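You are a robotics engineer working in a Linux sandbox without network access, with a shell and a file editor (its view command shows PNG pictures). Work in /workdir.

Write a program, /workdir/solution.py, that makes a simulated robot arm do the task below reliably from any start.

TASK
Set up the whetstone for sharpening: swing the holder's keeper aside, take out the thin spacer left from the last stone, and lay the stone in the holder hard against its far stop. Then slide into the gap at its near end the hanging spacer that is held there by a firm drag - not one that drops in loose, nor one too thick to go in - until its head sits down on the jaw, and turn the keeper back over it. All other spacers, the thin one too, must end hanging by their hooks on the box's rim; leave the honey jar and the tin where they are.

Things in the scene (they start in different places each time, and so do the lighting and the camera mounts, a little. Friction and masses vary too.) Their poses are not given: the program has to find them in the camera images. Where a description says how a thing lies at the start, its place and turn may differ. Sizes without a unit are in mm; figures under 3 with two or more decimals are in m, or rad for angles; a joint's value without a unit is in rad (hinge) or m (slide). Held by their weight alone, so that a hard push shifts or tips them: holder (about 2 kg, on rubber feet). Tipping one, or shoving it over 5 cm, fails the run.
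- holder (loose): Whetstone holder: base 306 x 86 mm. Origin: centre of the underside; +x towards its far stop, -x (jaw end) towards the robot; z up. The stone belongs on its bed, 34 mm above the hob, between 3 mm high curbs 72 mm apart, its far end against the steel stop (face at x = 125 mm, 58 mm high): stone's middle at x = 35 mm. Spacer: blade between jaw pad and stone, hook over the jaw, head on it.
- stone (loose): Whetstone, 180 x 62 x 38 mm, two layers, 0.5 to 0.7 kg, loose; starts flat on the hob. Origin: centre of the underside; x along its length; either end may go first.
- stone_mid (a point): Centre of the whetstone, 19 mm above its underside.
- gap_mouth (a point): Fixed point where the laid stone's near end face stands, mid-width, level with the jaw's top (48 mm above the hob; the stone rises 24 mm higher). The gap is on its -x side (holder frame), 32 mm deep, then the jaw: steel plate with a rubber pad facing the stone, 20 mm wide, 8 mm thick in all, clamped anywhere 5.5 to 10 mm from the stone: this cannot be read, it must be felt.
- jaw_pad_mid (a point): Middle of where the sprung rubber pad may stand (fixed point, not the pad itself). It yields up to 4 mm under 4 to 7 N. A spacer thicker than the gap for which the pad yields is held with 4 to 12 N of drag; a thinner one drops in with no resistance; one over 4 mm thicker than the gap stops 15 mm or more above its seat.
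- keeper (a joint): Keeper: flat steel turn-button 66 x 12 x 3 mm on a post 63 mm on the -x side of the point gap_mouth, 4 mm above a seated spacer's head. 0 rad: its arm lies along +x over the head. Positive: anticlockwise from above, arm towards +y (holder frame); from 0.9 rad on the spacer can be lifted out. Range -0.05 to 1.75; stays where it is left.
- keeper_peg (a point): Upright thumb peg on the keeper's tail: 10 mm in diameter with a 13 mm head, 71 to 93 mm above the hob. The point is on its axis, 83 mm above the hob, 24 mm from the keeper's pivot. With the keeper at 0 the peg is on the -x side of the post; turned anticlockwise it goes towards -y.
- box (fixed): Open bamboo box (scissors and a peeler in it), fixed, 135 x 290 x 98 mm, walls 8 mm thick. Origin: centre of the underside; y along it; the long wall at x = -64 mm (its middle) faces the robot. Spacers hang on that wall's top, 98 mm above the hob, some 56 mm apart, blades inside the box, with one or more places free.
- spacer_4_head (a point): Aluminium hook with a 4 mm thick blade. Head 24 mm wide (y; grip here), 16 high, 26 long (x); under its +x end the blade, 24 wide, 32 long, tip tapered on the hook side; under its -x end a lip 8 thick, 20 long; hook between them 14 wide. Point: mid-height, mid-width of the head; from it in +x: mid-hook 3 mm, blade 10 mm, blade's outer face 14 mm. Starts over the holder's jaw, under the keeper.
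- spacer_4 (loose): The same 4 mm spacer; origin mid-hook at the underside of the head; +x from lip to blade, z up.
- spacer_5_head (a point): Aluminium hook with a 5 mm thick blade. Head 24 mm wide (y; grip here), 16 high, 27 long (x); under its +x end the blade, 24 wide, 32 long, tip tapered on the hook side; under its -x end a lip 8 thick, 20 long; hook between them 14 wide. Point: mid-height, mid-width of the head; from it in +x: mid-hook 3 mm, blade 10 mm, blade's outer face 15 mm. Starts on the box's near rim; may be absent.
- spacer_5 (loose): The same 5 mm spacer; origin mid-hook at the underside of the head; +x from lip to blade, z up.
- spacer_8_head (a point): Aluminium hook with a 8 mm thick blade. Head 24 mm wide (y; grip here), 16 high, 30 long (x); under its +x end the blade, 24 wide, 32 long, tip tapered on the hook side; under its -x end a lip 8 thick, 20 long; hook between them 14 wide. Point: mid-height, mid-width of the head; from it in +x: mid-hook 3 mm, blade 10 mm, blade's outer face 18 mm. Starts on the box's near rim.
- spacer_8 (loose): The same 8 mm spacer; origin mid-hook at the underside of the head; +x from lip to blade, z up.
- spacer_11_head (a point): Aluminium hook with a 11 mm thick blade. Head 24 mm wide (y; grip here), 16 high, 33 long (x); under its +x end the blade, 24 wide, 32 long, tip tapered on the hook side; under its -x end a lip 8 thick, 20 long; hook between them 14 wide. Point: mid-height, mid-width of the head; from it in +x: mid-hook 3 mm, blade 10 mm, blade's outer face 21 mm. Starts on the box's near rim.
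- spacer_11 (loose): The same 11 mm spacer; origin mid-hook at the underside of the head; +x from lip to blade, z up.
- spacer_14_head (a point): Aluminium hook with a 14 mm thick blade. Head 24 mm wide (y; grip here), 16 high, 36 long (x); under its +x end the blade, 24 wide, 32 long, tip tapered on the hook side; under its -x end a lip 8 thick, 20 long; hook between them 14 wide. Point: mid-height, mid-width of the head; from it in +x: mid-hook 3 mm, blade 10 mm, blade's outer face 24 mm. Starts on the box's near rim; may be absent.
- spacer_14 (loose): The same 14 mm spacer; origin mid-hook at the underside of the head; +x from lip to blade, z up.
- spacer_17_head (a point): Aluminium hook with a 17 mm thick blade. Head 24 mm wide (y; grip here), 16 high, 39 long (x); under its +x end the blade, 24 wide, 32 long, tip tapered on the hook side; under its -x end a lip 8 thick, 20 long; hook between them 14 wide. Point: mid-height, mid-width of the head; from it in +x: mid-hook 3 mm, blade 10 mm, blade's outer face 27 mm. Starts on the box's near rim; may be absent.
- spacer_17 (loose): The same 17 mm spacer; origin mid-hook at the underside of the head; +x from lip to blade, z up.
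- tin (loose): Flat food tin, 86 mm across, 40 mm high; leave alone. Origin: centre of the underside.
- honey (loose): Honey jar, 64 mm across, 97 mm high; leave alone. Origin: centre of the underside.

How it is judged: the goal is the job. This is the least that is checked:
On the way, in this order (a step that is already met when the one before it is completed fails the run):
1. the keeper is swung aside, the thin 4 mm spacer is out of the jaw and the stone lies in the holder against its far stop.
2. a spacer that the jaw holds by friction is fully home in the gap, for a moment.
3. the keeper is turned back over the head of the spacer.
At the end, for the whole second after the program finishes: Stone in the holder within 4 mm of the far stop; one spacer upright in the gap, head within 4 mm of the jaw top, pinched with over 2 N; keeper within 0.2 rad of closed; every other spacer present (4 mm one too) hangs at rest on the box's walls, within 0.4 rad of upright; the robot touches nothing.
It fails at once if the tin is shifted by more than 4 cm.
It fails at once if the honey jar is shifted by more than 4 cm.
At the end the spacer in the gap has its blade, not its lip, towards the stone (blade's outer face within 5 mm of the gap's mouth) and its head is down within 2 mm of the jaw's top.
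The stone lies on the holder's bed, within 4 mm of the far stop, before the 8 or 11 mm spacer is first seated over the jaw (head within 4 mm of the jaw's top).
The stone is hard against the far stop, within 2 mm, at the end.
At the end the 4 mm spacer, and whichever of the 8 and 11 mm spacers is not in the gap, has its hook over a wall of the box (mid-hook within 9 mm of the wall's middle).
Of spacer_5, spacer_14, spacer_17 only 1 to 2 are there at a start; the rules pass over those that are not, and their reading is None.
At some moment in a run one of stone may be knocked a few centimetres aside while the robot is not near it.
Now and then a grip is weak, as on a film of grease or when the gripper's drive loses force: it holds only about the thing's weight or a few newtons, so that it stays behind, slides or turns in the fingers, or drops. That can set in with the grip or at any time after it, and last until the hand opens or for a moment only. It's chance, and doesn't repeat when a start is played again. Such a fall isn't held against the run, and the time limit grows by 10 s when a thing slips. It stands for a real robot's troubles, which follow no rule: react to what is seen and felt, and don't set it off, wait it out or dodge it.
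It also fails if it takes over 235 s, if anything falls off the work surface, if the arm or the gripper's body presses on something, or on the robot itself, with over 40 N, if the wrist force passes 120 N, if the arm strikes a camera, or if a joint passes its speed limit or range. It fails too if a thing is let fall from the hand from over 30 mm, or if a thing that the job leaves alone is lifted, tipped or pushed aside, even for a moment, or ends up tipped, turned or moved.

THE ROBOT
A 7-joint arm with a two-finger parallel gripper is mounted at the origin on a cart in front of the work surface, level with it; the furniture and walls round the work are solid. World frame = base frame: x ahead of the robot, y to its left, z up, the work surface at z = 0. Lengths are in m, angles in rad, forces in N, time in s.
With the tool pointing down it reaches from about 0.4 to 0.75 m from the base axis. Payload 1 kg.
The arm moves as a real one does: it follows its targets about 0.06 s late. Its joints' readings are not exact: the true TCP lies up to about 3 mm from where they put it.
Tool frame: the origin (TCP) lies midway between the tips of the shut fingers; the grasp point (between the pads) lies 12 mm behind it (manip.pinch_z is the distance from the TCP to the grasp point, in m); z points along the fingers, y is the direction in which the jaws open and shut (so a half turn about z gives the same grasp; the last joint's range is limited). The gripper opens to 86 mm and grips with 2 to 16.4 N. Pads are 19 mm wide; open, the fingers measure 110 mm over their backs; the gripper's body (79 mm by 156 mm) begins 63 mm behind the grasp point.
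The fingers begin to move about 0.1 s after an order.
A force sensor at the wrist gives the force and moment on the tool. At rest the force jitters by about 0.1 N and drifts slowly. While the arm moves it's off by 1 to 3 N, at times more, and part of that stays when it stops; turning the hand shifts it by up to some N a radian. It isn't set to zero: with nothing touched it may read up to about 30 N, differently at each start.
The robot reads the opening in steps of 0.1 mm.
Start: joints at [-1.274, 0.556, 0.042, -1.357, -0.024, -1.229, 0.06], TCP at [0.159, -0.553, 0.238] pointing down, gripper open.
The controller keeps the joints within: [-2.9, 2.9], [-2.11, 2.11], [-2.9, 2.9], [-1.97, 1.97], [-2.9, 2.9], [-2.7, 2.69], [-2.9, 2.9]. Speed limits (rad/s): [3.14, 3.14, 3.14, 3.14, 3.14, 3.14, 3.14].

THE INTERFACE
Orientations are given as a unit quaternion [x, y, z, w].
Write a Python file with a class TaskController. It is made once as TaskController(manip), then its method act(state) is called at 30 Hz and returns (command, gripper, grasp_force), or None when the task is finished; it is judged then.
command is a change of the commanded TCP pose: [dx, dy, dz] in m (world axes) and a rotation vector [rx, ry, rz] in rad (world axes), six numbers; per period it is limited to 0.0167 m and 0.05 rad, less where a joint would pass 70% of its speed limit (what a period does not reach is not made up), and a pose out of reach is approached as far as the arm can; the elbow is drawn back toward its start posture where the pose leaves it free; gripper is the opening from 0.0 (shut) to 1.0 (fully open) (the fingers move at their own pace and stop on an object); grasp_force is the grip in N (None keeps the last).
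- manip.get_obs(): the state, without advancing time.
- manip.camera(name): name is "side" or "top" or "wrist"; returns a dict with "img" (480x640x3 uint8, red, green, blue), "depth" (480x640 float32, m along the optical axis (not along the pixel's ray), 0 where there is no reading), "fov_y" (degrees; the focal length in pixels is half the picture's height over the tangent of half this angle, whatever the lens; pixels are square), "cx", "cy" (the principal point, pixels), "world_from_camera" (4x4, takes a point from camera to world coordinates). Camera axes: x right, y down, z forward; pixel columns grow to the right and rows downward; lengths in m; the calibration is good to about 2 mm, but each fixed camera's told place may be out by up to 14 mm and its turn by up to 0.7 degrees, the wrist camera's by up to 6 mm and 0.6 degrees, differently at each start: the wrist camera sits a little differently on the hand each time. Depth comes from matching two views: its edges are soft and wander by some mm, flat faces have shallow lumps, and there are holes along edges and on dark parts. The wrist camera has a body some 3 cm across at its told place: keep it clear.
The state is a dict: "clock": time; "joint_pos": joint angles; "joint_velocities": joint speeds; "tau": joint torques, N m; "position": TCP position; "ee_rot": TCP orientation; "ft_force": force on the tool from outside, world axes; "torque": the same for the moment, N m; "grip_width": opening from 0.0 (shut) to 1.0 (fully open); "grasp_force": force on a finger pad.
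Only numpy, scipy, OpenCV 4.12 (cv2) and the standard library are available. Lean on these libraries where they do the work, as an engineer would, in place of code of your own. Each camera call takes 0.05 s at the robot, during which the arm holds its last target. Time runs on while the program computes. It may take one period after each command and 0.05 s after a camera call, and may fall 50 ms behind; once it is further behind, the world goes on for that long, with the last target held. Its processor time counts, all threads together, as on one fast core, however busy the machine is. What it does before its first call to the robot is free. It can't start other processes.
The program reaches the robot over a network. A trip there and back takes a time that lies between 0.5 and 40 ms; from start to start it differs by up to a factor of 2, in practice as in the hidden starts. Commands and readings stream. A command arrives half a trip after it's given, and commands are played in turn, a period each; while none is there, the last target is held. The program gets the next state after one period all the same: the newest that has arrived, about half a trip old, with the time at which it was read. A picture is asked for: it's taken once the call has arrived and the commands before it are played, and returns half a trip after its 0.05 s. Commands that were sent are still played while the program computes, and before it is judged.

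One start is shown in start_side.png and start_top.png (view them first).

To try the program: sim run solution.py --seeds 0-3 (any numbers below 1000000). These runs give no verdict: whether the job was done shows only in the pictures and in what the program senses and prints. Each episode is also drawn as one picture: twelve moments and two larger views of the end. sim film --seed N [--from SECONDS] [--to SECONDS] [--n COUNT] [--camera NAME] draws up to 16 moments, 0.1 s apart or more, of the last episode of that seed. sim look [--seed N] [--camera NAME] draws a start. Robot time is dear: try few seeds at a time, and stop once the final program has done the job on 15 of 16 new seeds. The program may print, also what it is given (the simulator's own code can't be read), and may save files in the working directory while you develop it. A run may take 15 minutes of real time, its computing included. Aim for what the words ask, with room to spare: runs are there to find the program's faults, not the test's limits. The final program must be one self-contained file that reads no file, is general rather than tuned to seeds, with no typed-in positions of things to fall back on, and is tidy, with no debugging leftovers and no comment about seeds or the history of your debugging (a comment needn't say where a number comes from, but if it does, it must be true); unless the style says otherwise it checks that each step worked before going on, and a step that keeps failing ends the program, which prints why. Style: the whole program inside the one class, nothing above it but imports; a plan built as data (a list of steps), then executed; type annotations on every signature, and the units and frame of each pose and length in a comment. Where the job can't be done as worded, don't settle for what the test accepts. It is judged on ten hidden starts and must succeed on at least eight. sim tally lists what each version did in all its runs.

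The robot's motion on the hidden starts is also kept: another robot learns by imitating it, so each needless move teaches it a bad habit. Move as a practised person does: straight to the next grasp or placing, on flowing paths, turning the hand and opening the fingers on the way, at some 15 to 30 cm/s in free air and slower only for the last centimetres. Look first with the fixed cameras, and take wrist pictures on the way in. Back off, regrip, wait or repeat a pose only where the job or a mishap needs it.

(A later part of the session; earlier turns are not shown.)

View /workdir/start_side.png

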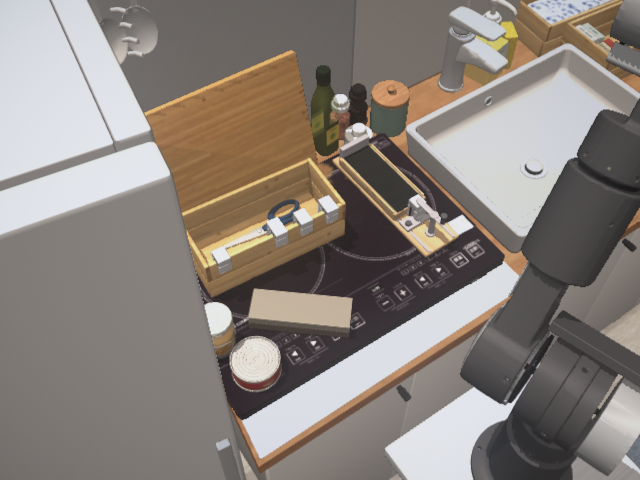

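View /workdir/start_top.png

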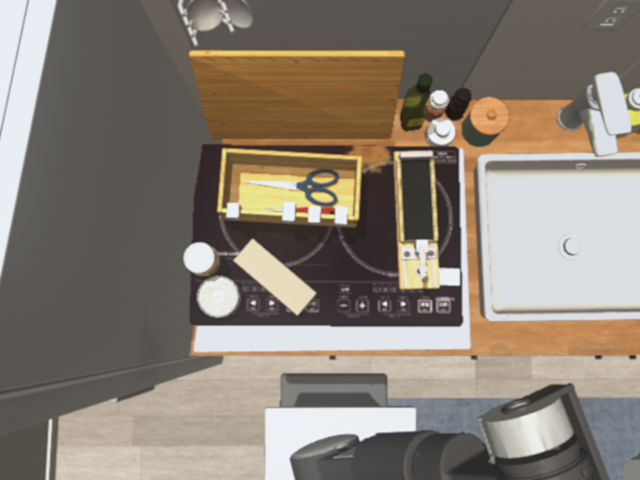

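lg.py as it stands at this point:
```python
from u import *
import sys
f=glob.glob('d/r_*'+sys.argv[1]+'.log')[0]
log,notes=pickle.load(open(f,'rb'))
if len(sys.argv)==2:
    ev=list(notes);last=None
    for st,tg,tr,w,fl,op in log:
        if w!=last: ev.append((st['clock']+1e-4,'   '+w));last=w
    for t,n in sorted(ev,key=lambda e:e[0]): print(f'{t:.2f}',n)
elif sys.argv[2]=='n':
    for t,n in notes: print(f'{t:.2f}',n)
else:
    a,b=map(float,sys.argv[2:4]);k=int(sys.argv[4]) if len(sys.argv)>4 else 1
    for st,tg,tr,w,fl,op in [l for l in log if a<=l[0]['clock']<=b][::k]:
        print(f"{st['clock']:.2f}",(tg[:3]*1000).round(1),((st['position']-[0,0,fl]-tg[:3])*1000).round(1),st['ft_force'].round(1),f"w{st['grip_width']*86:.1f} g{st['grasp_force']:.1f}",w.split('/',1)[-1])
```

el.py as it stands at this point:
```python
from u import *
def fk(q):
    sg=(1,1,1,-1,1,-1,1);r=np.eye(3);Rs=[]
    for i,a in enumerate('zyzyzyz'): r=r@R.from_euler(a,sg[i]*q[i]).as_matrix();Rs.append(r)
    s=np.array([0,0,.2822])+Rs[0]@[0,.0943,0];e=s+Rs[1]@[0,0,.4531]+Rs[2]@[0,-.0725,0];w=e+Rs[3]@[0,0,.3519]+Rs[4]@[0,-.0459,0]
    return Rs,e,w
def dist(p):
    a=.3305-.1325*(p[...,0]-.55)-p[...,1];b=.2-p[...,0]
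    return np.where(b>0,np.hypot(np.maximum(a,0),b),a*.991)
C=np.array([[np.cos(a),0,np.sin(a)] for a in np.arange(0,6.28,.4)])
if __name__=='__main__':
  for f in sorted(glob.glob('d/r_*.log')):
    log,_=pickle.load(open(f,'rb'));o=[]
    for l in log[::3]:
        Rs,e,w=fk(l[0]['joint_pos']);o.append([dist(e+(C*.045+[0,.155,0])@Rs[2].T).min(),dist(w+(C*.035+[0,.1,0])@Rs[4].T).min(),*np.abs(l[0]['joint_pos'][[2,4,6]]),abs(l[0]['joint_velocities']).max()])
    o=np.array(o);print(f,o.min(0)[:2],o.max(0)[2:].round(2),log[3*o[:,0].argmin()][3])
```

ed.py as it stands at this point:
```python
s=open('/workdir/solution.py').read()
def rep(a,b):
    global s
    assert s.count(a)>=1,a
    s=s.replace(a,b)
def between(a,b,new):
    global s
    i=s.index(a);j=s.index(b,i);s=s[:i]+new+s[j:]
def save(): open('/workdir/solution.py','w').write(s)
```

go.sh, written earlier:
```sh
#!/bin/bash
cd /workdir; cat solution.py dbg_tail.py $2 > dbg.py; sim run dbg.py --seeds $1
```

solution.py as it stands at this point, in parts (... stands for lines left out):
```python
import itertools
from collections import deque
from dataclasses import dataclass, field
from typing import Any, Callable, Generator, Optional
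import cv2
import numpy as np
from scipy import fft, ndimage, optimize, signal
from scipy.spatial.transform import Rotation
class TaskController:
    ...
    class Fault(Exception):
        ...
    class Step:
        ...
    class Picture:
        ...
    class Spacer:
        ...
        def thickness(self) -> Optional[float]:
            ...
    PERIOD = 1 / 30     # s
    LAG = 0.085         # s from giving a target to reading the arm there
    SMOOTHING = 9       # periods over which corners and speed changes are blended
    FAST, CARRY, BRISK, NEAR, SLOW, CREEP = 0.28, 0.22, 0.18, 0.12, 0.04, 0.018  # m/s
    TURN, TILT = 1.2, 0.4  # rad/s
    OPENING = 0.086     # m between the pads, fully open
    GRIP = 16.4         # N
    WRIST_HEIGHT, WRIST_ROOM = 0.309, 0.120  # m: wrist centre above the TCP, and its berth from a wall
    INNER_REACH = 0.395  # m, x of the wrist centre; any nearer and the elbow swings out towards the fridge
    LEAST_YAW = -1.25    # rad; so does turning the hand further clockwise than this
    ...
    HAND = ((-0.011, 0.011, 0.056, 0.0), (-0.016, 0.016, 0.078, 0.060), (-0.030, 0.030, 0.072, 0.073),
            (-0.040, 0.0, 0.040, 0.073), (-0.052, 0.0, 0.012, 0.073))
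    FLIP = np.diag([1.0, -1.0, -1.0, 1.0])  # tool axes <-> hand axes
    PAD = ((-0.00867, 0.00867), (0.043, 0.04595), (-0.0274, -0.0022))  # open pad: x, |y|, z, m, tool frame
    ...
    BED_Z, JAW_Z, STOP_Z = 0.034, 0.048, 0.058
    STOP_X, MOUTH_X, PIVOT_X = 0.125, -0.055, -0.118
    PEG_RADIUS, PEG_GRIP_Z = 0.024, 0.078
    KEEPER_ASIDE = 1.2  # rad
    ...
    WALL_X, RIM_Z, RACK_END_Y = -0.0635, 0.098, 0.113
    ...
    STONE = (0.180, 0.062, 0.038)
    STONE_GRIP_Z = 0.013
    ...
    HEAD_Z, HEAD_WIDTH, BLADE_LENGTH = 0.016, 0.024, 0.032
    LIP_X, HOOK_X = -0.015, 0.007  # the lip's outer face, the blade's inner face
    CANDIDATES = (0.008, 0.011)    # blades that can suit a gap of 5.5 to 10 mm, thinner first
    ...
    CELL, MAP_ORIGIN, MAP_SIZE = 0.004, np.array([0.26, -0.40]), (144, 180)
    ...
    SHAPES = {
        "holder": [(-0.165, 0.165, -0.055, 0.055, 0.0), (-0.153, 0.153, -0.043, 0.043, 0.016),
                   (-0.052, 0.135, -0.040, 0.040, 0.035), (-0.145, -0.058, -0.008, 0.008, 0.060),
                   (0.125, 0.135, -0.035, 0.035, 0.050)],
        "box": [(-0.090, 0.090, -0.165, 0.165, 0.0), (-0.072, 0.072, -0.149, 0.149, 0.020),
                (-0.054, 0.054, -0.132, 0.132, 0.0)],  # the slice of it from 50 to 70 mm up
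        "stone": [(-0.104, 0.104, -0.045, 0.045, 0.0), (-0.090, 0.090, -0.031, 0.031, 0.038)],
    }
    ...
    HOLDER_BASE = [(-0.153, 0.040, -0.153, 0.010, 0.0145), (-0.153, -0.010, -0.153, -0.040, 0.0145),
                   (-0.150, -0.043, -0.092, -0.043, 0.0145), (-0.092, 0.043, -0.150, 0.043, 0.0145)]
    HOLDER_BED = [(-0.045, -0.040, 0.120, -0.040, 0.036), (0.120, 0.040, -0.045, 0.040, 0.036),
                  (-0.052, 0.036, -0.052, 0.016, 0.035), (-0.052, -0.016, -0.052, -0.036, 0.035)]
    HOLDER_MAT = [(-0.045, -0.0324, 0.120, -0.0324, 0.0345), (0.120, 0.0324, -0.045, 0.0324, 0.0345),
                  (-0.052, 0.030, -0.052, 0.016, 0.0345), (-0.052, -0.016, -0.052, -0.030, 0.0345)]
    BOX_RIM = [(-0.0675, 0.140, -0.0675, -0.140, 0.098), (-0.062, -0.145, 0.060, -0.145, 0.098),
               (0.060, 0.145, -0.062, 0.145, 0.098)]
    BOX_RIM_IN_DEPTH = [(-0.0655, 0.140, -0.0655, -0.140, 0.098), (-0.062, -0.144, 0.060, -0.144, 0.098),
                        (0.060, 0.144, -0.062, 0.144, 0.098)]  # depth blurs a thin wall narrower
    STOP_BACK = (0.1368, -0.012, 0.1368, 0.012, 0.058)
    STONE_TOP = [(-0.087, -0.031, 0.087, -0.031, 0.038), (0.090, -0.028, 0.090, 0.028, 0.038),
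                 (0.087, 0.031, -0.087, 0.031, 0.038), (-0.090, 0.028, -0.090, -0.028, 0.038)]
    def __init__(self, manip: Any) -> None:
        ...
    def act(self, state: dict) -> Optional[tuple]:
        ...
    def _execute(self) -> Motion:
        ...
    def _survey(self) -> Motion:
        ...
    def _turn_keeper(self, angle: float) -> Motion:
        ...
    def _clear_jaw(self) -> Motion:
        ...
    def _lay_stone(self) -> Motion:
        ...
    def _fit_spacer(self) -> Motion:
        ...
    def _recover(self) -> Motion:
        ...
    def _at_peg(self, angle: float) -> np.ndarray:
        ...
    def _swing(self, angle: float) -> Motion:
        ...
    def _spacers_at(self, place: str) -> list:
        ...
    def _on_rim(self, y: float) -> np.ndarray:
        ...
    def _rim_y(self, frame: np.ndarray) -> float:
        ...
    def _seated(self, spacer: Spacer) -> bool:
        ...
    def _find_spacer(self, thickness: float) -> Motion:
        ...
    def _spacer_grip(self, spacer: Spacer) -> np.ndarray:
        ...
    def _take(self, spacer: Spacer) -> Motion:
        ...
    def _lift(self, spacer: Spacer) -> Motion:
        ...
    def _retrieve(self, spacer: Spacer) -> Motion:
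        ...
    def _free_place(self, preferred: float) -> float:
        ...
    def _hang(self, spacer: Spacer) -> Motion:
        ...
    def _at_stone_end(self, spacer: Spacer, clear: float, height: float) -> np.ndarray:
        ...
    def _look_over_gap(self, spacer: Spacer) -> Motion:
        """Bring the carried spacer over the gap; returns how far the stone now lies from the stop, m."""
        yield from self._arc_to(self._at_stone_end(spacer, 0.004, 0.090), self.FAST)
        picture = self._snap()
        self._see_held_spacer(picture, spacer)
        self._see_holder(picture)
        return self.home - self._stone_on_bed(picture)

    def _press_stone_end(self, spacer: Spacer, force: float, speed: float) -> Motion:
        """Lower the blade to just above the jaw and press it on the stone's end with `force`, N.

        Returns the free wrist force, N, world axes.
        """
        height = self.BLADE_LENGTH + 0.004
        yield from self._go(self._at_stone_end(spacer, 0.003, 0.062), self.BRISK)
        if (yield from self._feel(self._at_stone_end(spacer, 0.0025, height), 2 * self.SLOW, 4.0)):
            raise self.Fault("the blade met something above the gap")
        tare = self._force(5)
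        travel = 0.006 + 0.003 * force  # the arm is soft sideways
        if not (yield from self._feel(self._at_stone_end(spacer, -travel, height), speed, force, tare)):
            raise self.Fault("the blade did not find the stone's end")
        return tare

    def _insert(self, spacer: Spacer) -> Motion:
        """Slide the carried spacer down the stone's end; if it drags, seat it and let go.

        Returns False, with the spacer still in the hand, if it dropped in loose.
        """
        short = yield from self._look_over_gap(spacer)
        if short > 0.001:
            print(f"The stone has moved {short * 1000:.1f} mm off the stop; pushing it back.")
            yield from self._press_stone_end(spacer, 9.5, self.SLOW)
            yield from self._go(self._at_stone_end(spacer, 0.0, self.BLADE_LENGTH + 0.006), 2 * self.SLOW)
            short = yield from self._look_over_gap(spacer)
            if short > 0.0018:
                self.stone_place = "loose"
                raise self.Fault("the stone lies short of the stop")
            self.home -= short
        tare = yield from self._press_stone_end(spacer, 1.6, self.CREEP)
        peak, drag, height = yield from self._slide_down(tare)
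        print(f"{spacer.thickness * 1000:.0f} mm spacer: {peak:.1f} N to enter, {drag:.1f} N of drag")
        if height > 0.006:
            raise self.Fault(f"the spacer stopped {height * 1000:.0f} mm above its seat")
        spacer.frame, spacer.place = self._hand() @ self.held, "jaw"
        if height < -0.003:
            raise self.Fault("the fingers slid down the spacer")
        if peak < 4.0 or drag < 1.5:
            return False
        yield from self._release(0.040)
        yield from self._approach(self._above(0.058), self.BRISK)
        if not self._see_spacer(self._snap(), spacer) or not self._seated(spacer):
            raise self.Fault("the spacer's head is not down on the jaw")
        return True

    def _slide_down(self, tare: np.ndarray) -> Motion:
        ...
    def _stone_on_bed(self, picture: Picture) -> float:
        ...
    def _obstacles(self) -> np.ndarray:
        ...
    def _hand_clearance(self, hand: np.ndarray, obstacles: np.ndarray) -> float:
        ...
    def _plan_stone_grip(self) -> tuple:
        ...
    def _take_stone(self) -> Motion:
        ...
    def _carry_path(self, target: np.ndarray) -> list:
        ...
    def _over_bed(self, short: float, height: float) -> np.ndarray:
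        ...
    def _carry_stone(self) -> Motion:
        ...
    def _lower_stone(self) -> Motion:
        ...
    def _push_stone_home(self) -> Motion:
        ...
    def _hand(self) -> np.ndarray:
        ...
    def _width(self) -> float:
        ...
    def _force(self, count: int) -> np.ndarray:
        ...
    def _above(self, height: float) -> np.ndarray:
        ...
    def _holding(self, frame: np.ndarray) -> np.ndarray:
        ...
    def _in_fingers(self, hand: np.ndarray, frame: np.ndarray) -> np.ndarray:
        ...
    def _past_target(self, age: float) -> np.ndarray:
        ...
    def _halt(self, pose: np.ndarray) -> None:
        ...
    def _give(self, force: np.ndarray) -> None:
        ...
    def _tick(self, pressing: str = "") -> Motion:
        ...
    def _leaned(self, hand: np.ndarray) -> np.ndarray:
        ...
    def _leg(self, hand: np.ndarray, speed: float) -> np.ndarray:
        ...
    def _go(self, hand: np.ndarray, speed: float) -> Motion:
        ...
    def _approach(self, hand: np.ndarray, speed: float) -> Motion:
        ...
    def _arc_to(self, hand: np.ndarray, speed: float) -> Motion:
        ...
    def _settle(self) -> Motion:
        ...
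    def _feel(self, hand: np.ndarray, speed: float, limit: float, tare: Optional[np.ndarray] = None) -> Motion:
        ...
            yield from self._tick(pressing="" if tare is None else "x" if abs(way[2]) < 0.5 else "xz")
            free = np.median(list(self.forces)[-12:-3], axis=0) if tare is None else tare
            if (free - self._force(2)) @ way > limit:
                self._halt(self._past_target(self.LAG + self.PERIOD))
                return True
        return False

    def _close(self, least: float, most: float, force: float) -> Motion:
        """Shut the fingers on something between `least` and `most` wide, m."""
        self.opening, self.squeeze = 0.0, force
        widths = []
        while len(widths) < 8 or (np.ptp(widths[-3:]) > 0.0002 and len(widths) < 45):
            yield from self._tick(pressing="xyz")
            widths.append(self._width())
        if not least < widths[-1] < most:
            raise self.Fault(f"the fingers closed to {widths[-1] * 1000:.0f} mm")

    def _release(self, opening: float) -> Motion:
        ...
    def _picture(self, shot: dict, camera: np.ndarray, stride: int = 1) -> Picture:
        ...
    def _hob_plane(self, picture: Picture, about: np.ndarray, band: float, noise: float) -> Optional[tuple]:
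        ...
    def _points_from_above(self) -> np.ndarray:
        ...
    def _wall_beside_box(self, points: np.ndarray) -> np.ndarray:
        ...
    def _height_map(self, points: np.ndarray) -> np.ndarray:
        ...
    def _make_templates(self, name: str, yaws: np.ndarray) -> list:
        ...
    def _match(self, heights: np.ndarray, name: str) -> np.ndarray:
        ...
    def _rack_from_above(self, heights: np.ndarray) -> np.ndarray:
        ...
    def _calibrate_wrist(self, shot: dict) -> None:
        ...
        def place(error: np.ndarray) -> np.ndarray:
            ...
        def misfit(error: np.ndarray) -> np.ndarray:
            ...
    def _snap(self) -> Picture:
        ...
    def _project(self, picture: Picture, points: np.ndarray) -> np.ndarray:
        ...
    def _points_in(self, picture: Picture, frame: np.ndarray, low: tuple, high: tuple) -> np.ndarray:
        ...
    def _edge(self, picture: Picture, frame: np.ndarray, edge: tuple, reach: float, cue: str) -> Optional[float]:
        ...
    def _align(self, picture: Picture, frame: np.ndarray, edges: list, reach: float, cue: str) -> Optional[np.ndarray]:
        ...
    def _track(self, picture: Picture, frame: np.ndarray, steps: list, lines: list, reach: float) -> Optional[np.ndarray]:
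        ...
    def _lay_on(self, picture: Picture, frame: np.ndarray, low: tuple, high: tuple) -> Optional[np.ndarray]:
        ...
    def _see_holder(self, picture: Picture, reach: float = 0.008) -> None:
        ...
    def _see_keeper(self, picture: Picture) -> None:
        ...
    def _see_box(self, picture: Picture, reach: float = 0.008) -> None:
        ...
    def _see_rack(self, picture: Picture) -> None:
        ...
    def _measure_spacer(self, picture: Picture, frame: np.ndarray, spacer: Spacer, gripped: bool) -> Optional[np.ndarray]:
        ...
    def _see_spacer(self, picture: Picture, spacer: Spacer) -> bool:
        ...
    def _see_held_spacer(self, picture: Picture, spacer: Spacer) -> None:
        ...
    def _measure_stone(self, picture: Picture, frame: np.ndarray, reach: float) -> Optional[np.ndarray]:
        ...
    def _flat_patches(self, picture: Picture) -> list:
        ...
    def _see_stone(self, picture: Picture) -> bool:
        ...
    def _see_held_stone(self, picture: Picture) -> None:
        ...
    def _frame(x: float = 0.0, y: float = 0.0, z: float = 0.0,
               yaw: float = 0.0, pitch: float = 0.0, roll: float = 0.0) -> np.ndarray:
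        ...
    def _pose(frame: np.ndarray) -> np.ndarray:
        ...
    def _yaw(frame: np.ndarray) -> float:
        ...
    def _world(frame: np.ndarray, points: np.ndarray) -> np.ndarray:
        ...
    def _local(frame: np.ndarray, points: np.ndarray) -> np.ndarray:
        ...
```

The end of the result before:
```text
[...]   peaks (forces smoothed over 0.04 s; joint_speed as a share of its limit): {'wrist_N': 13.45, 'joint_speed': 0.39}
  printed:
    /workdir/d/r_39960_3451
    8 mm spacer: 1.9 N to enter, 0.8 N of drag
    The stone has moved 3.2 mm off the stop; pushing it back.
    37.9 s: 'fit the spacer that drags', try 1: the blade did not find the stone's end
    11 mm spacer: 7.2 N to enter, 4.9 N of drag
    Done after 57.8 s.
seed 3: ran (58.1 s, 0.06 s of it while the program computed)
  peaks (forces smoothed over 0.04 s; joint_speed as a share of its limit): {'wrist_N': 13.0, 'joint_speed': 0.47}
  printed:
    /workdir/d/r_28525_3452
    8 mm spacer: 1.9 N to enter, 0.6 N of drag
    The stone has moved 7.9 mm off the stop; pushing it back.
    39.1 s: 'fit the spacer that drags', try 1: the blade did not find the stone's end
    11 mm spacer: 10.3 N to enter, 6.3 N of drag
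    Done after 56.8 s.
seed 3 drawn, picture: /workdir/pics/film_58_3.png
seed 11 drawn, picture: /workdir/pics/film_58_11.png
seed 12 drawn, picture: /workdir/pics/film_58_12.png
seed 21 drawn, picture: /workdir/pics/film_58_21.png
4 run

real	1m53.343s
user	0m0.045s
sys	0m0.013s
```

```bash
cd /workdir && python3 lg.py 3449 35 38.6 2;  python3 lg.py 3452 36.6 39.3 2; for p in 3449 3451 3452 3447; do python3 lg.py $p n | grep -E "stone_on|held_sp|plan"; echo; done; python3 el.py
```

View /workdir/pics/film_58_12.png

```text
35.00 [485.4 -73.4 166.2] [11.3 26.8  7.5] [-3.5  3.2 -4.6] w24.0 g16.4 insert/look_over_gap/arc_to/approach/go
35.07 [479.8 -89.7 161.4] [11.5 26.3 10.1] [-4.3  3.  -3.2] w24.0 g16.4 insert/look_over_gap/arc_to/approach/go
35.13 [ 474.2 -106.   156.1] [11.5 26.2 11.3] [-4.4  3.5 -4.8] w24.0 g16.4 insert/look_over_gap/arc_to/approach/go
35.20 [ 468.6 -122.2  150.7] [11.6 26.3 13.2] [-5.4  4.1 -5.3] w24.0 g16.4 insert/look_over_gap/arc_to/approach/go
35.27 [ 463.5 -137.1  145.9] [12.2 24.6 14.6] [-4.7  4.  -3.5] w24.0 g16.4 insert/look_over_gap/arc_to/approach
35.33 [ 459.7 -147.9  142.4] [10.4 19.2 12.9] [-4.8  2.5 -5.5] w24.0 g16.4 insert/look_over_gap/arc_to/approach
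35.40 [ 457.9 -153.3  140.3] [ 6.6 10.2 10.2] [-5.8  1.7 -5.9] w24.0 g16.4 insert/press_stone_end/go
35.53 [ 457.3 -154.7  137.7] [3.3 1.2 8.5] [-5.4  2.3 -4.4] w24.0 g16.4 insert/press_stone_end/go
35.60 [ 457.1 -154.6  132. ] [ 5.2  2.8 11.9] [-3.6  5.  -4.1] w24.0 g16.4 insert/press_stone_end/go
35.67 [ 456.8 -154.5  123.4] [ 3.4 -0.6 15.5] [-4.7  2.1 -3.3] w24.0 g16.4 insert/press_stone_end/feel
35.73 [ 456.5 -154.4  114.4] [ 2.1 -0.  15.8] [-4.7  3.1 -3.1] w24.0 g16.4 insert/press_stone_end/feel
35.80 [ 456.5 -154.3  107.1] [ 0.9  1.4 12.4] [-4.6  3.8 -3.8] w24.0 g16.4 insert/press_stone_end/feel
35.87 [ 456.5 -154.3  101.4] [-1.3 -0.   9. ] [-5.1  2.1 -4.4] w24.0 g16.4 insert/press_stone_end/feel
35.93 [ 456.6 -154.3   96.2] [-1.4 -0.2  7.4] [-4.8  2.9 -4.6] w24.0 g16.4 insert/press_stone_end/feel
36.00 [ 456.7 -154.3   91.5] [-0.6 -0.2  7. ] [-4.5  3.3 -4.4] w24.0 g16.4 insert/press_stone_end/feel
36.07 [ 456.8 -154.3   88. ] [-0.5 -1.2  5.8] [-4.4  3.  -4.5] w24.0 g16.4 insert/press_stone_end/feel
36.13 [ 456.8 -154.3   86.3] [-1.  -1.4  3. ] [-4.4  2.5 -5.4] w24.0 g16.4 insert/press_stone_end/feel
36.20 [ 456.8 -154.3   85.8] [-1.  -0.4  0.4] [-4.7  3.4 -4.7] w24.0 g16.4 insert/press_stone_end/feel
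36.27 [ 456.9 -154.3   85.8] [-0.4  0.4 -0.7] [-4.4  3.3 -4.8] w24.0 g16.4 insert/press_stone_end/feel
36.33 [ 457.4 -154.4   85.8] [-0.3  0.3 -0.4] [-4.5  3.2 -4.3] w24.0 g16.4 insert/press_stone_end/feel
36.40 [ 458.7 -154.6   85.8] [-1.6  0.3 -0.5] [-4.6  3.  -4.5] w24.0 g16.4 insert/press_stone_end/feel
36.47 [ 460.8 -154.8   85.8] [-3.9  0.8 -0.6] [-4.7  3.1 -4.4] w24.0 g16.4 insert/press_stone_end/feel
36.53 [ 463.4 -155.2   85.8] [-6.   1.6 -1. ] [-4.9  3.4 -4.4] w24.0 g16.4 insert/press_stone_end/feel
36.60 [ 466.  -155.5   85.8] [-6.3  2.2 -1.2] [-5.2  3.2 -4.5] w24.0 g16.4 insert/press_stone_end/feel
36.67 [ 468.6 -155.8   85.8] [-8.7  2.5 -1.1] [-8.3  4.  -2.9] w24.0 g16.4 insert/press_stone_end/feel
36.73 [ 471.2 -156.2   85.8] [-10.5   2.2  -1.3] [-10.4   4.3  -1.7] w24.0 g16.4 insert/press_stone_end/feel
36.80 [ 473.9 -156.5   85.8] [-11.4   1.8  -1.2] [-11.9   4.7  -0.4] w24.0 g16.4 insert/press_stone_end/feel
36.87 [ 476.5 -156.8   85.8] [-13.8   2.1  -1.1] [-14.1   5.2   0.2] w24.0 g16.4 insert/press_stone_end/feel
36.93 [ 479.1 -157.1   85.8] [-13.5   1.9  -1. ] [-13.1   5.6  -0.3] w24.0 g16.4 insert/press_stone_end/feel
37.00 [ 481.7 -157.5   85.8] [-12.7   1.8  -0.6] [-12.4   5.2  -1.5] w24.0 g16.4 insert/press_stone_end/feel
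37.07 [ 484.4 -157.8   85.8] [-12.    1.6  -0.3] [-11.6   5.8  -1.7] w24.0 g16.4 insert/press_stone_end/feel
37.13 [ 487.  -158.1   85.8] [-10.7   1.4  -0.2] [-10.6   5.4  -2.7] w24.0 g16.4 insert/press_stone_end/feel
37.20 [ 489.5 -158.4   85.8] [-10.3   1.3  -0.3] [-9.9  5.9 -2.9] w24.0 g16.4 insert/press_stone_end/feel
37.27 [ 491.7 -158.7   85.8] [-9.9  1.2 -0.4] [-10.4   6.   -3.7] w24.0 g16.4 insert/press_stone_end/feel
37.33 [ 493.  -158.9   85.8] [-8.5  0.8 -0.5] [-9.7  5.5 -3.3] w24.0 g16.4 insert/press_stone_end/feel
37.40 [ 493.5 -158.9   85.8] [-6.6 -0.1 -0.2] [-9.4  5.1 -2.9] w24.0 g16.4 insert/press_stone_end/feel
37.47 [ 493.5 -158.9   85.8] [-5.3 -0.7  0.2] [-9.3  5.1 -2.7] w24.0 g16.4 insert/press_stone_end/feel
37.53 [ 493.5 -158.9   85.8] [-5.1 -0.8  0.2] [-9.6  4.8 -3.3] w24.0 g16.4 insert/press_stone_end/feel
37.60 [ 493.5 -158.9   85.8] [-5.  -0.9  0.3] [-9.5  4.8 -3.1] w24.0 g16.4 insert/press_stone_end/feel
37.67 [ 493.5 -158.9   85.8] [-5.  -0.9  0.3] [-9.5  4.5 -3. ] w24.0 g16.4 insert/press_stone_end/feel
37.73 [ 493.5 -158.9   85.8] [-5.  -0.8  0.3] [-9.7  4.1 -3.1] w24.0 g16.4 insert/press_stone_end/feel
37.80 [ 493.5 -158.9   85.8] [-5.  -0.8  0.3] [-9.6  4.2 -3. ] w24.0 g16.4 insert/press_stone_end/feel
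37.87 [ 493.5 -158.9   85.8] [-5.  -0.8  0.3] [-9.6  4.2 -3. ] w24.0 g16.4 insert/press_stone_end/feel
37.93 [ 493.5 -158.9   85.8] [-5.  -0.8  0.3] [-9.9  4.  -3. ] w24.0 g16.4 insert/press_stone_end/feel
38.00 [ 493.5 -158.9   85.8] [-5.  -0.8  0.3] [-9.7  3.7 -2.5] w24.0 g16.4 insert/press_stone_end/feel
38.07 [ 493.5 -158.9   85.8] [-5.  -0.8  0.3] [-9.9  3.6 -2.5] w24.0 g16.4 insert/press_stone_end/feel
38.13 [ 488.6 -159.7   86.7] [ 0.   0.  -0.7] [-9.9  3.3 -2.4] w24.0 g16.4 go
38.20 [ 488.6 -159.7   89.3] [ 0.4 -0.1 -3.5] [-7.3  3.7 -0.8] w24.0 g16.4 go
38.27 [ 488.6 -159.7   94.4] [ 0.4 -0.  -8.2] [-7.7  3.8 -4.6] w24.0 g16.4 go
38.33 [ 488.6 -159.7  101.4] [  1.5  -0.  -12.5] [-3.5  3.4 -5.7] w24.0 g16.4 go
38.40 [ 488.6 -159.7  109.1] [ -0.1   0.7 -13.5] [-4.7  3.1 -5. ] w24.0 g16.4 go
38.47 [ 488.6 -159.7  116.8] [ -0.3   0.4 -12.5] [-5.1  2.5 -5. ] w24.0 g16.4 go
38.53 [ 488.6 -159.4  124.5] [  0.7  -0.6 -10.9] [-4.7  3.3 -3.9] w24.0 g16.4 hang/arc_to/go
38.60 [ 489.4 -156.2  132.5] [  0.3  -3.4 -10.3] [-3.7  3.5 -4.4] w24.0 g16.4 hang/arc_to/go
36.62 [ 439.8 -144.6  123.9] [ 7.2 -0.5 15.5] [ 1.4 -0.3  0.4] w24.0 g16.4 insert/press_stone_end/feel
36.69 [ 437.9 -144.7  114.9] [ 6.2 -0.2 16. ] [ 1.9  0.6 -0.3] w24.0 g16.4 insert/press_stone_end/feel
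36.76 [ 437.  -144.8  107.7] [ 4.2  1.3 12.7] [ 2.4  0.4 -0.8] w24.0 g16.4 insert/press_stone_end/feel
36.83 [ 436.8 -144.8  102. ] [1.6 1.3 9.4] [ 1.7 -0.2 -1.2] w24.0 g16.4 insert/press_stone_end/feel
36.89 [ 436.9 -144.8   96.8] [1.  0.8 7.9] [ 2.8 -0.  -0.3] w24.0 g16.4 insert/press_stone_end/feel
36.96 [ 437.  -144.8   92.1] [1.4 0.3 7.4] [ 3.2  0.  -0.5] w24.0 g16.4 insert/press_stone_end/feel
37.02 [ 437.1 -144.8   88.6] [ 1.4 -0.1  5.9] [ 2.9  0.2 -0.6] w24.0 g16.4 insert/press_stone_end/feel
37.09 [ 437.1 -144.8   86.9] [ 0.4 -0.3  3. ] [ 3.1 -0.2 -1.1] w24.0 g16.4 insert/press_stone_end/feel
37.16 [ 437.1 -144.8   86.4] [-0.4 -0.4  0.5] [ 2.9  0.  -1.3] w24.0 g16.4 insert/press_stone_end/feel
37.23 [ 437.2 -144.8   86.4] [-0.5 -0.6 -0.5] [ 2.5  0.3 -1.1] w24.0 g16.4 insert/press_stone_end/feel
37.29 [ 437.7 -144.8   86.4] [-0.7 -1.  -0.3] [ 2.9  0.1 -0.1] w24.0 g16.4 insert/press_stone_end/feel
37.36 [ 439.  -144.8   86.4] [-1.9 -1.1 -0.3] [ 3.3 -0.1 -0.2] w24.0 g16.4 insert/press_stone_end/feel
37.42 [ 441.1 -144.8   86.4] [-4.3 -1.  -0.4] [ 2.6 -0.1 -0.5] w24.0 g16.4 insert/press_stone_end/feel
37.49 [ 443.7 -144.8   86.4] [-6.6 -1.  -0.6] [ 3.   0.1 -0.4] w24.0 g16.4 insert/press_stone_end/feel
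37.56 [ 446.4 -144.8   86.4] [-8.1 -1.3 -0.9] [ 2.5  0.3 -0.8] w24.0 g16.4 insert/press_stone_end/feel
37.62 [ 449.  -144.7   86.4] [-8.6 -1.7 -0.5] [ 0.8 -0.7 -0.1] w24.0 g16.4 insert/press_stone_end/feel
37.69 [ 451.6 -144.7   86.4] [-11.1  -1.6  -0.5] [-2.5 -0.8  1.7] w24.0 g16.4 insert/press_stone_end/feel
37.76 [ 454.3 -144.7   86.4] [-12.4  -1.4  -0.5] [-3.4 -0.2  1.3] w24.0 g16.4 insert/press_stone_end/feel
37.83 [ 456.9 -144.7   86.4] [-9.9 -0.8 -0.5] [ 0.9 -0.1 -2. ] w24.0 g16.4 insert/press_stone_end/feel
37.89 [ 459.6 -144.7   86.4] [-11.3  -0.4  -0.3] [-3.6 -0.5 -0.3] w24.0 g16.4 insert/press_stone_end/feel
37.96 [ 462.2 -144.7   86.4] [-13.3  -0.4  -0.2] [-6.2 -0.8  3.7] w24.0 g16.4 insert/press_stone_end/feel
38.02 [ 464.9 -144.7   86.4] [-12.7  -0.4   0.3] [-5.2 -0.8  5.2] w24.0 g16.4 insert/press_stone_end/feel
38.09 [ 467.5 -144.7   86.4] [-11.4  -0.3   0.6] [-4.  -0.8  4.1] w24.0 g16.4 insert/press_stone_end/feel
38.16 [ 470.1 -144.7   86.4] [-10.7  -0.3   0.7] [-4.3 -0.7  3.9] w24.0 g16.4 insert/press_stone_end/feel
38.23 [ 472.2 -144.7   86.4] [-9.5 -0.3  0.6] [-3.4 -1.1  3.6] w24.0 g16.4 insert/press_stone_end/feel
38.29 [ 473.5 -144.7   86.4] [-7.7 -0.2  0.4] [-3.  -1.   3.3] w24.0 g16.4 insert/press_stone_end/feel
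38.36 [ 474.1 -144.7   86.4] [-6.2 -0.2  0.1] [-2.9 -0.9  2.3] w24.0 g16.4 insert/press_stone_end/feel
38.42 [ 474.1 -144.7   86.4] [-5.2 -0.2 -0. ] [-2.6 -1.1  2.1] w24.0 g16.4 insert/press_stone_end/feel
38.49 [ 474.1 -144.7   86.4] [-5.  -0.2 -0.1] [-2.7 -1.2  2.1] w24.0 g16.4 insert/press_stone_end/feel
38.56 [ 474.1 -144.7   86.4] [-5.  -0.2 -0.1] [-2.4 -1.5  1.8] w24.0 g16.4 insert/press_stone_end/feel
38.62 [ 474.1 -144.7   86.4] [-5.  -0.2 -0.1] [-2.7 -1.3  1.8] w24.0 g16.4 insert/press_stone_end/feel
38.69 [ 474.1 -144.7   86.4] [-5.  -0.2 -0.1] [-2.5 -1.4  1.7] w24.0 g16.4 insert/press_stone_end/feel
38.76 [ 474.1 -144.7   86.4] [-5.  -0.1 -0.1] [-2.3 -1.6  1.4] w24.0 g16.4 insert/press_stone_end/feel
38.83 [ 474.1 -144.7   86.4] [-5.  -0.1 -0. ] [-2.3 -1.6  1.5] w24.0 g16.4 insert/press_stone_end/feel
38.89 [ 474.1 -144.7   86.4] [-5.  -0.1 -0. ] [-2.4 -1.8  1.3] w24.0 g16.4 insert/press_stone_end/feel
38.96 [ 474.1 -144.7   86.4] [-5.  -0.1 -0. ] [-2.5 -1.3  1.2] w24.0 g16.4 insert/press_stone_end/feel
39.02 [ 474.1 -144.7   86.4] [-5.  -0.1 -0. ] [-2.8 -1.6  1.1] w24.0 g16.4 insert/press_stone_end/feel
39.09 [ 469.1 -144.8   87. ] [ 0.   0.  -0.7] [-2.4 -1.6  1.2] w24.0 g16.4 go
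39.16 [ 469.1 -144.8   89.6] [-0.1 -0.  -3.4] [-1.1 -1.6  4.7] w24.0 g16.4 go
39.23 [ 469.1 -144.8   94.7] [-0.2  0.3 -8.2] [-0.5 -1.6 -0.2] w24.0 g16.4 go
39.29 [ 469.1 -144.8  101.8] [  0.5   1.5 -13. ] [ 3.3  0.2 -2.2] w24.0 g16.4 go
9.49 _see_held_spacer [ 0.0021  0.     -0.0019  0.     -0.0009  0.    ]
12.16 plan [-0.     0.     0.013  0.     0.     0.   ] [-0.     0.     0.013  0.     0.     0.   ] 0.0406
19.30 _stone_on_bed [ 5.649e-01 -1.680e-01  3.450e-02 -1.239e-01 -3.000e-04 -5.000e-04] [ 0.0353 -0.0005  0.0345  0.0002 -0.0003 -0.0005] home 0.0 stop 0.0004 short 0.0001
24.53 _see_held_spacer [-0.0009  0.     -0.0029  0.      0.0039  0.    ]
24.53 _stone_on_bed [ 0.5643 -0.1672  0.0348 -0.1319  0.0009 -0.0011] [ 0.0347  0.001   0.0348 -0.0079  0.0009 -0.0011] home 0.0353 stop None short None
29.83 _see_held_spacer [-0.0011  0.     -0.003   0.      0.0039  0.    ]
35.40 _see_held_spacer [-0.0042  0.     -0.0018  0.      0.0006  0.    ]
35.40 _stone_on_bed [ 0.5629 -0.1631  0.0348 -0.1248 -0.0009 -0.0006] [ 0.0327  0.0044  0.0348 -0.0008 -0.0009 -0.0006] home 0.0353 stop None short None
39.93 _see_held_spacer [-0.0196  0.      0.0072  0.      0.7268  0.    ]
48.70 _see_held_spacer [-0.007   0.      0.0003  0.      0.0008  0.    ]
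48.70 _stone_on_bed [ 5.648e-01 -1.635e-01  3.470e-02 -1.184e-01 -3.000e-04  1.300e-03] [ 0.0346  0.0043  0.0347  0.0056 -0.0003  0.0013] home 0.0353 stop None short None

9.18 _see_held_spacer [ 0.0022  0.     -0.0026  0.      0.0001  0.    ]
11.71 plan [ 0.     0.     0.013 -0.     0.    -0.   ] [ 0.     0.     0.013 -0.     0.    -0.   ] 0.0193
18.75 _stone_on_bed [ 0.5824 -0.1951  0.0343 -0.1078  0.0027  0.0022] [0.0354 0.0004 0.0343 0.002  0.0027 0.0022] home 0.0 stop 0.0 short -0.0004
24.36 _see_held_spacer [-0.0012  0.     -0.0021  0.      0.0002  0.    ]
24.36 _stone_on_bed [ 0.583  -0.195   0.0344 -0.1178  0.0008 -0.004 ] [ 0.036   0.0013  0.0344 -0.008   0.0008 -0.004 ] home 0.0354 stop None short None
29.60 _see_held_spacer [-0.0026  0.     -0.0021  0.      0.0002  0.    ]
35.77 _see_held_spacer [-0.0044  0.     -0.0046  0.      0.0084  0.    ]
35.77 _stone_on_bed [ 0.5787 -0.2     0.0345 -0.103  -0.0007  0.0017] [ 0.0322 -0.0048  0.0345  0.0068 -0.0007  0.0017] home 0.0354 stop None short None
40.10 _see_held_spacer [-0.0221  0.      0.0072  0.      0.8299  0.    ]
49.77 _see_held_spacer [-0.0015  0.     -0.0014  0.      0.0077  0.    ]
49.77 _stone_on_bed [ 5.823e-01 -2.012e-01  3.450e-02 -1.136e-01  4.000e-04 -1.100e-03] [ 0.0359 -0.0055  0.0345 -0.0038  0.0004 -0.0011] home 0.0354 stop None short None

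9.22 _see_held_spacer [ 0.0023  0.     -0.0017  0.     -0.0003  0.    ]
12.72 plan [-0.     0.     0.013 -0.     0.    -0.   ] [-0.     0.     0.013 -0.     0.    -0.   ] 0.0459
20.89 _stone_on_bed [ 0.5521 -0.1414  0.0343  0.0126  0.001   0.0016] [ 0.0361  0.0012  0.0343 -0.0019  0.001   0.0016] home 0.0 stop 0.0007 short -0.0004
26.36 _see_held_spacer [-0.0012  0.     -0.0023  0.      0.0028  0.    ]
26.36 _stone_on_bed [ 5.519e-01 -1.403e-01  3.440e-02  2.950e-02  1.800e-03  1.000e-04] [0.0359 0.0023 0.0344 0.015  0.0018 0.0001] home 0.0361 stop None short None
31.06 _see_held_spacer [-0.0017  0.     -0.0023  0.      0.0028  0.    ]
36.36 _see_held_spacer [-0.0034  0.     -0.0024  0.     -0.0005  0.    ]
36.36 _stone_on_bed [ 5.442e-01 -1.425e-01  3.440e-02  2.400e-03 -3.000e-04  1.100e-03] [ 0.0282  0.001   0.0344 -0.0121 -0.0003  0.0011] home 0.0361 stop None short None
40.69 _see_held_spacer [-0.0164  0.      0.0046  0.      0.5499  0.    ]
48.42 _see_held_spacer [-0.0038  0.     -0.0006  0.     -0.0014  0.    ]
48.42 _stone_on_bed [ 0.5518 -0.1414  0.0344  0.0058 -0.001   0.0016] [ 0.0357  0.0012  0.0344 -0.0087 -0.001   0.0016] home 0.0361 stop None short None

9.44 _see_held_spacer [ 0.0025  0.     -0.0017  0.     -0.0013  0.    ]
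12.55 plan [ 0.      0.007   0.0248  0.037  -0.2978 -0.1256] [ 0.     0.016  0.013  0.    -0.3    0.   ] 0.0042
23.22 _stone_on_bed [ 5.399e-01 -1.826e-01  3.440e-02 -9.750e-02 -3.000e-04  1.600e-03] [ 0.0353  0.0003  0.0344 -0.005  -0.0003  0.0016] home 0.0 stop -0.0001 short -0.0004
28.45 _see_held_spacer [-0.001   0.     -0.0004  0.     -0.0028  0.    ]
28.45 _stone_on_bed [ 0.5394 -0.1827  0.0345 -0.103   0.0027 -0.0023] [ 0.0348  0.0003  0.0345 -0.0106  0.0027 -0.0023] home 0.0353 stop None short None
33.42 _see_held_spacer [-0.0005  0.     -0.0004  0.     -0.0028  0.    ]
38.81 _see_held_spacer [-0.0031  0.     -0.0024  0.      0.      0.    ]
38.81 _stone_on_bed [ 5.402e-01 -1.827e-01  3.450e-02 -1.023e-01 -5.000e-04 -2.700e-03] [ 0.0357 -0.0002  0.0345 -0.0098 -0.0005 -0.0027] home 0.0353 stop None short None

d/r_26444_3447.log [0.052 0.018] [0.77 1.1  2.42 1.4 ] fit_spacer/take/feel
d/r_28525_3452.log [0.0469 0.0117] [0.72 0.65 1.79 1.42] recover/hang/release
d/r_39960_3451.log [0.0573 0.0156] [0.72 0.23 0.88 1.22] recover/go
d/r_46953_3449.log [0.0526 0.0125] [0.62 0.37 0.95 1.28] recover/hang/go
```

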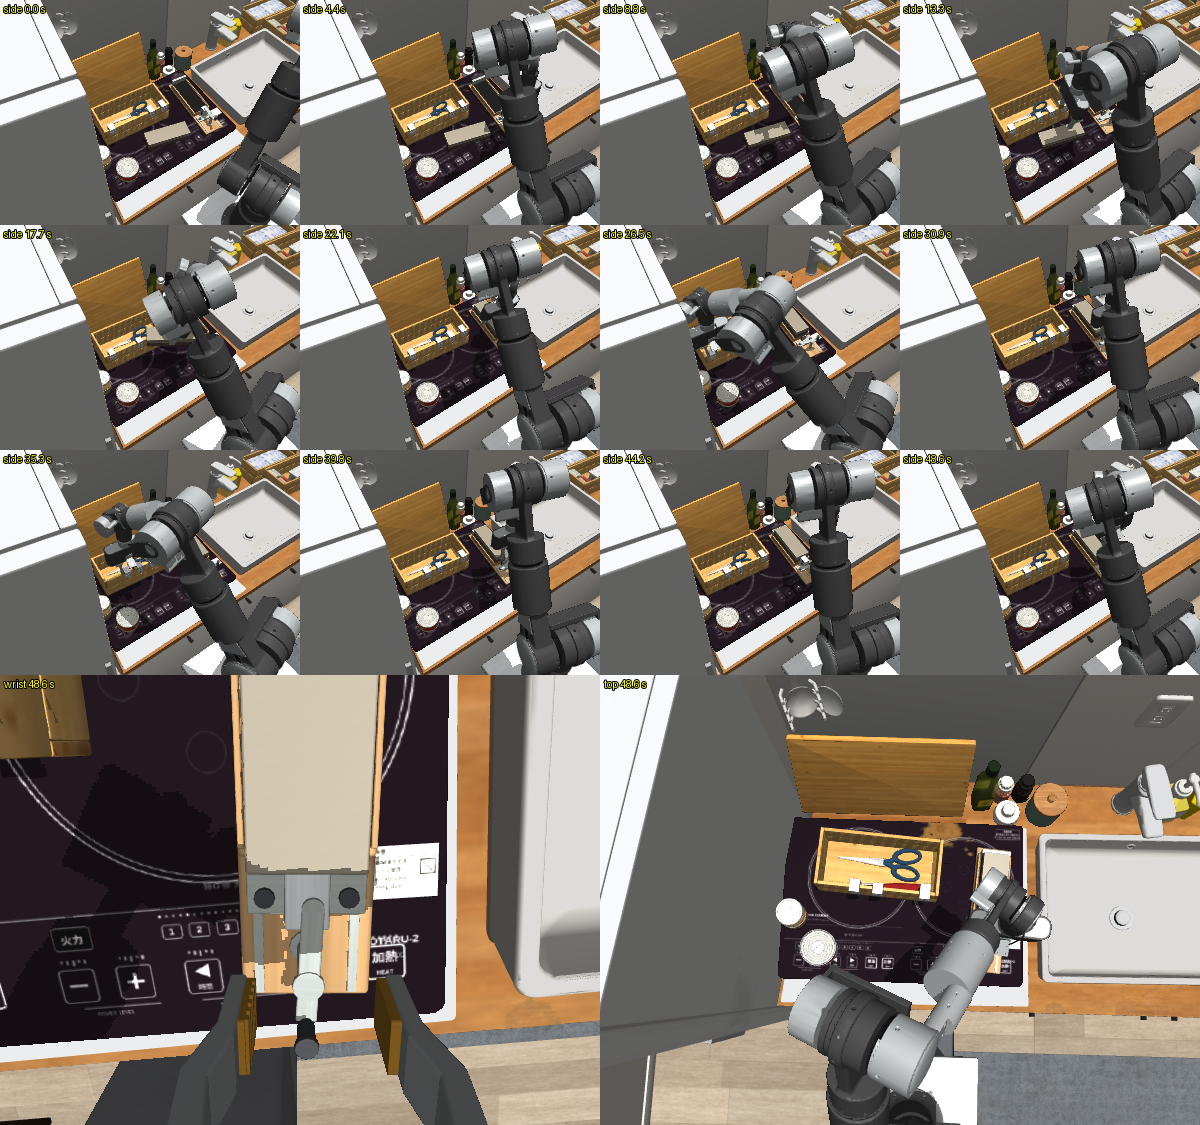

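```bash
cd /workdir && python3 - <<'E'
from ed import *
rep("force: float, speed: float) -> Motion:\n        \"\"\"Lower the blade","force: float) -> Motion:\n        \"\"\"Lower the blade")
rep("height), speed, force, tare)","height), self.CREEP, force, tare)")
rep("self._press_stone_end(spacer, 9.5, self.SLOW)","self._press_stone_end(spacer, 7.6)  # more would twist the spacer in the fingers")
rep("self._press_stone_end(spacer, 1.6, self.CREEP)","self._press_stone_end(spacer, 1.6)")
save()
E
rm old/*; mv d/r_* old; time ./go.sh 3,22,23,24,25,26
```

```text
seed 3: ran (31.34 s)
  peaks (forces smoothed over 0.04 s; joint_speed as a share of its limit): {'wrist_N': 23.43, 'joint_speed': 0.47}
  printed:
    /workdir/d/r_28525_3610
    The stone has moved 1.3 mm off the stop; pushing it back.
    29.6 s: 'fit the spacer that drags', try 1: the blade met something above the gap
    29.6 s: 'fit the spacer that drags', try 2: the hand ran into something
    29.7 s: 'fit the spacer that drags', try 3: the hand ran into something
    30.0 s: 'fit the spacer that drags', try 4: the hand ran into something
    30.0 s: 'fit the spacer that drags', try 5: the hand ran into something
    30.0 s: 'fit the spacer that drags', try 6: the hand ran into something
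    Giving up: could not fit the spacer that drags.
seed 22: ran (34.34 s)
  peaks (forces smoothed over 0.04 s; joint_speed as a share of its limit): {'wrist_N': 13.15, 'joint_speed': 0.41}
  printed:
    /workdir/d/r_25300_3614
    8 mm spacer: 10.0 N to enter, 7.1 N of drag
    Done after 33.0 s.
seed 23: ran (45.67 s, 0.06 s of it while the program computed)
  peaks (forces smoothed over 0.04 s; joint_speed as a share of its limit): {'wrist_N': 15.52, 'joint_speed': 0.38}
  printed:
    /workdir/d/r_80894_3613
    8 mm spacer: 2.2 N to enter, 0.6 N of drag
    The stone has moved 8.2 mm off the stop; pushing it back.
    11 mm spacer: 11.6 N to enter, 6.2 N of drag
    Done after 44.3 s.
seed 24: ran (47.31 s, 0.11 s of it while the program computed)
  peaks (forces smoothed over 0.04 s; joint_speed as a share of its limit): {'wrist_N': 16.62, 'joint_speed': 0.42}
  printed:
    /workdir/d/r_10124_3616
    8 mm spacer: 1.1 N to enter, 0.1 N of drag
    11 mm spacer: 9.3 N to enter, 5.5 N of drag
    Done after 46.0 s.
seed 25: ran (37.94 s)
  peaks (forces smoothed over 0.04 s; joint_speed as a share of its limit): {'wrist_N': 13.06, 'joint_speed': 0.42}
  printed:
    /workdir/d/r_6508_3653
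    8.1 s: 'hang the thin spacer on the box', try 1: the thing slipped out of the fingers
    8 mm spacer: 8.5 N to enter, 6.5 N of drag
    Done after 36.6 s.
seed 26: ran (68.19 s, 0.33 s of it while the program computed)
  peaks (forces smoothed over 0.04 s; joint_speed as a share of its limit): {'wrist_N': 12.69, 'joint_speed': 0.64}
  printed:
    /workdir/d/r_33695_3661
    The stone has moved 1.4 mm off the stop; pushing it back.
    27.7 s: 'fit the spacer that drags', try 1: the blade did not find the stone's end
    35.3 s: 'fit the spacer that drags', try 2: the fingers met something beside the spacer
    The stone has moved 1.6 mm off the stop; pushing it back.
    41.1 s: 'fit the spacer that drags', try 3: the stone lies short of the stop
    The stone has moved 1.1 mm off the stop; pushing it back.
    8 mm spacer: 6.1 N to enter, 3.5 N of drag
    Done after 66.8 s.
seed 3 drawn, picture: /workdir/pics/film_64_3.png
seed 22 drawn, picture: /workdir/pics/film_64_22.png
seed 23 drawn, picture: /workdir/pics/film_64_23.png
seed 24 drawn, picture: /workdir/pics/film_64_24.png
seed 25 drawn, picture: /workdir/pics/film_64_25.png
seed 26 drawn, picture: /workdir/pics/film_64_26.png
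6 run

real	3m50.570s
user	0m0.081s
sys	0m0.018s
```

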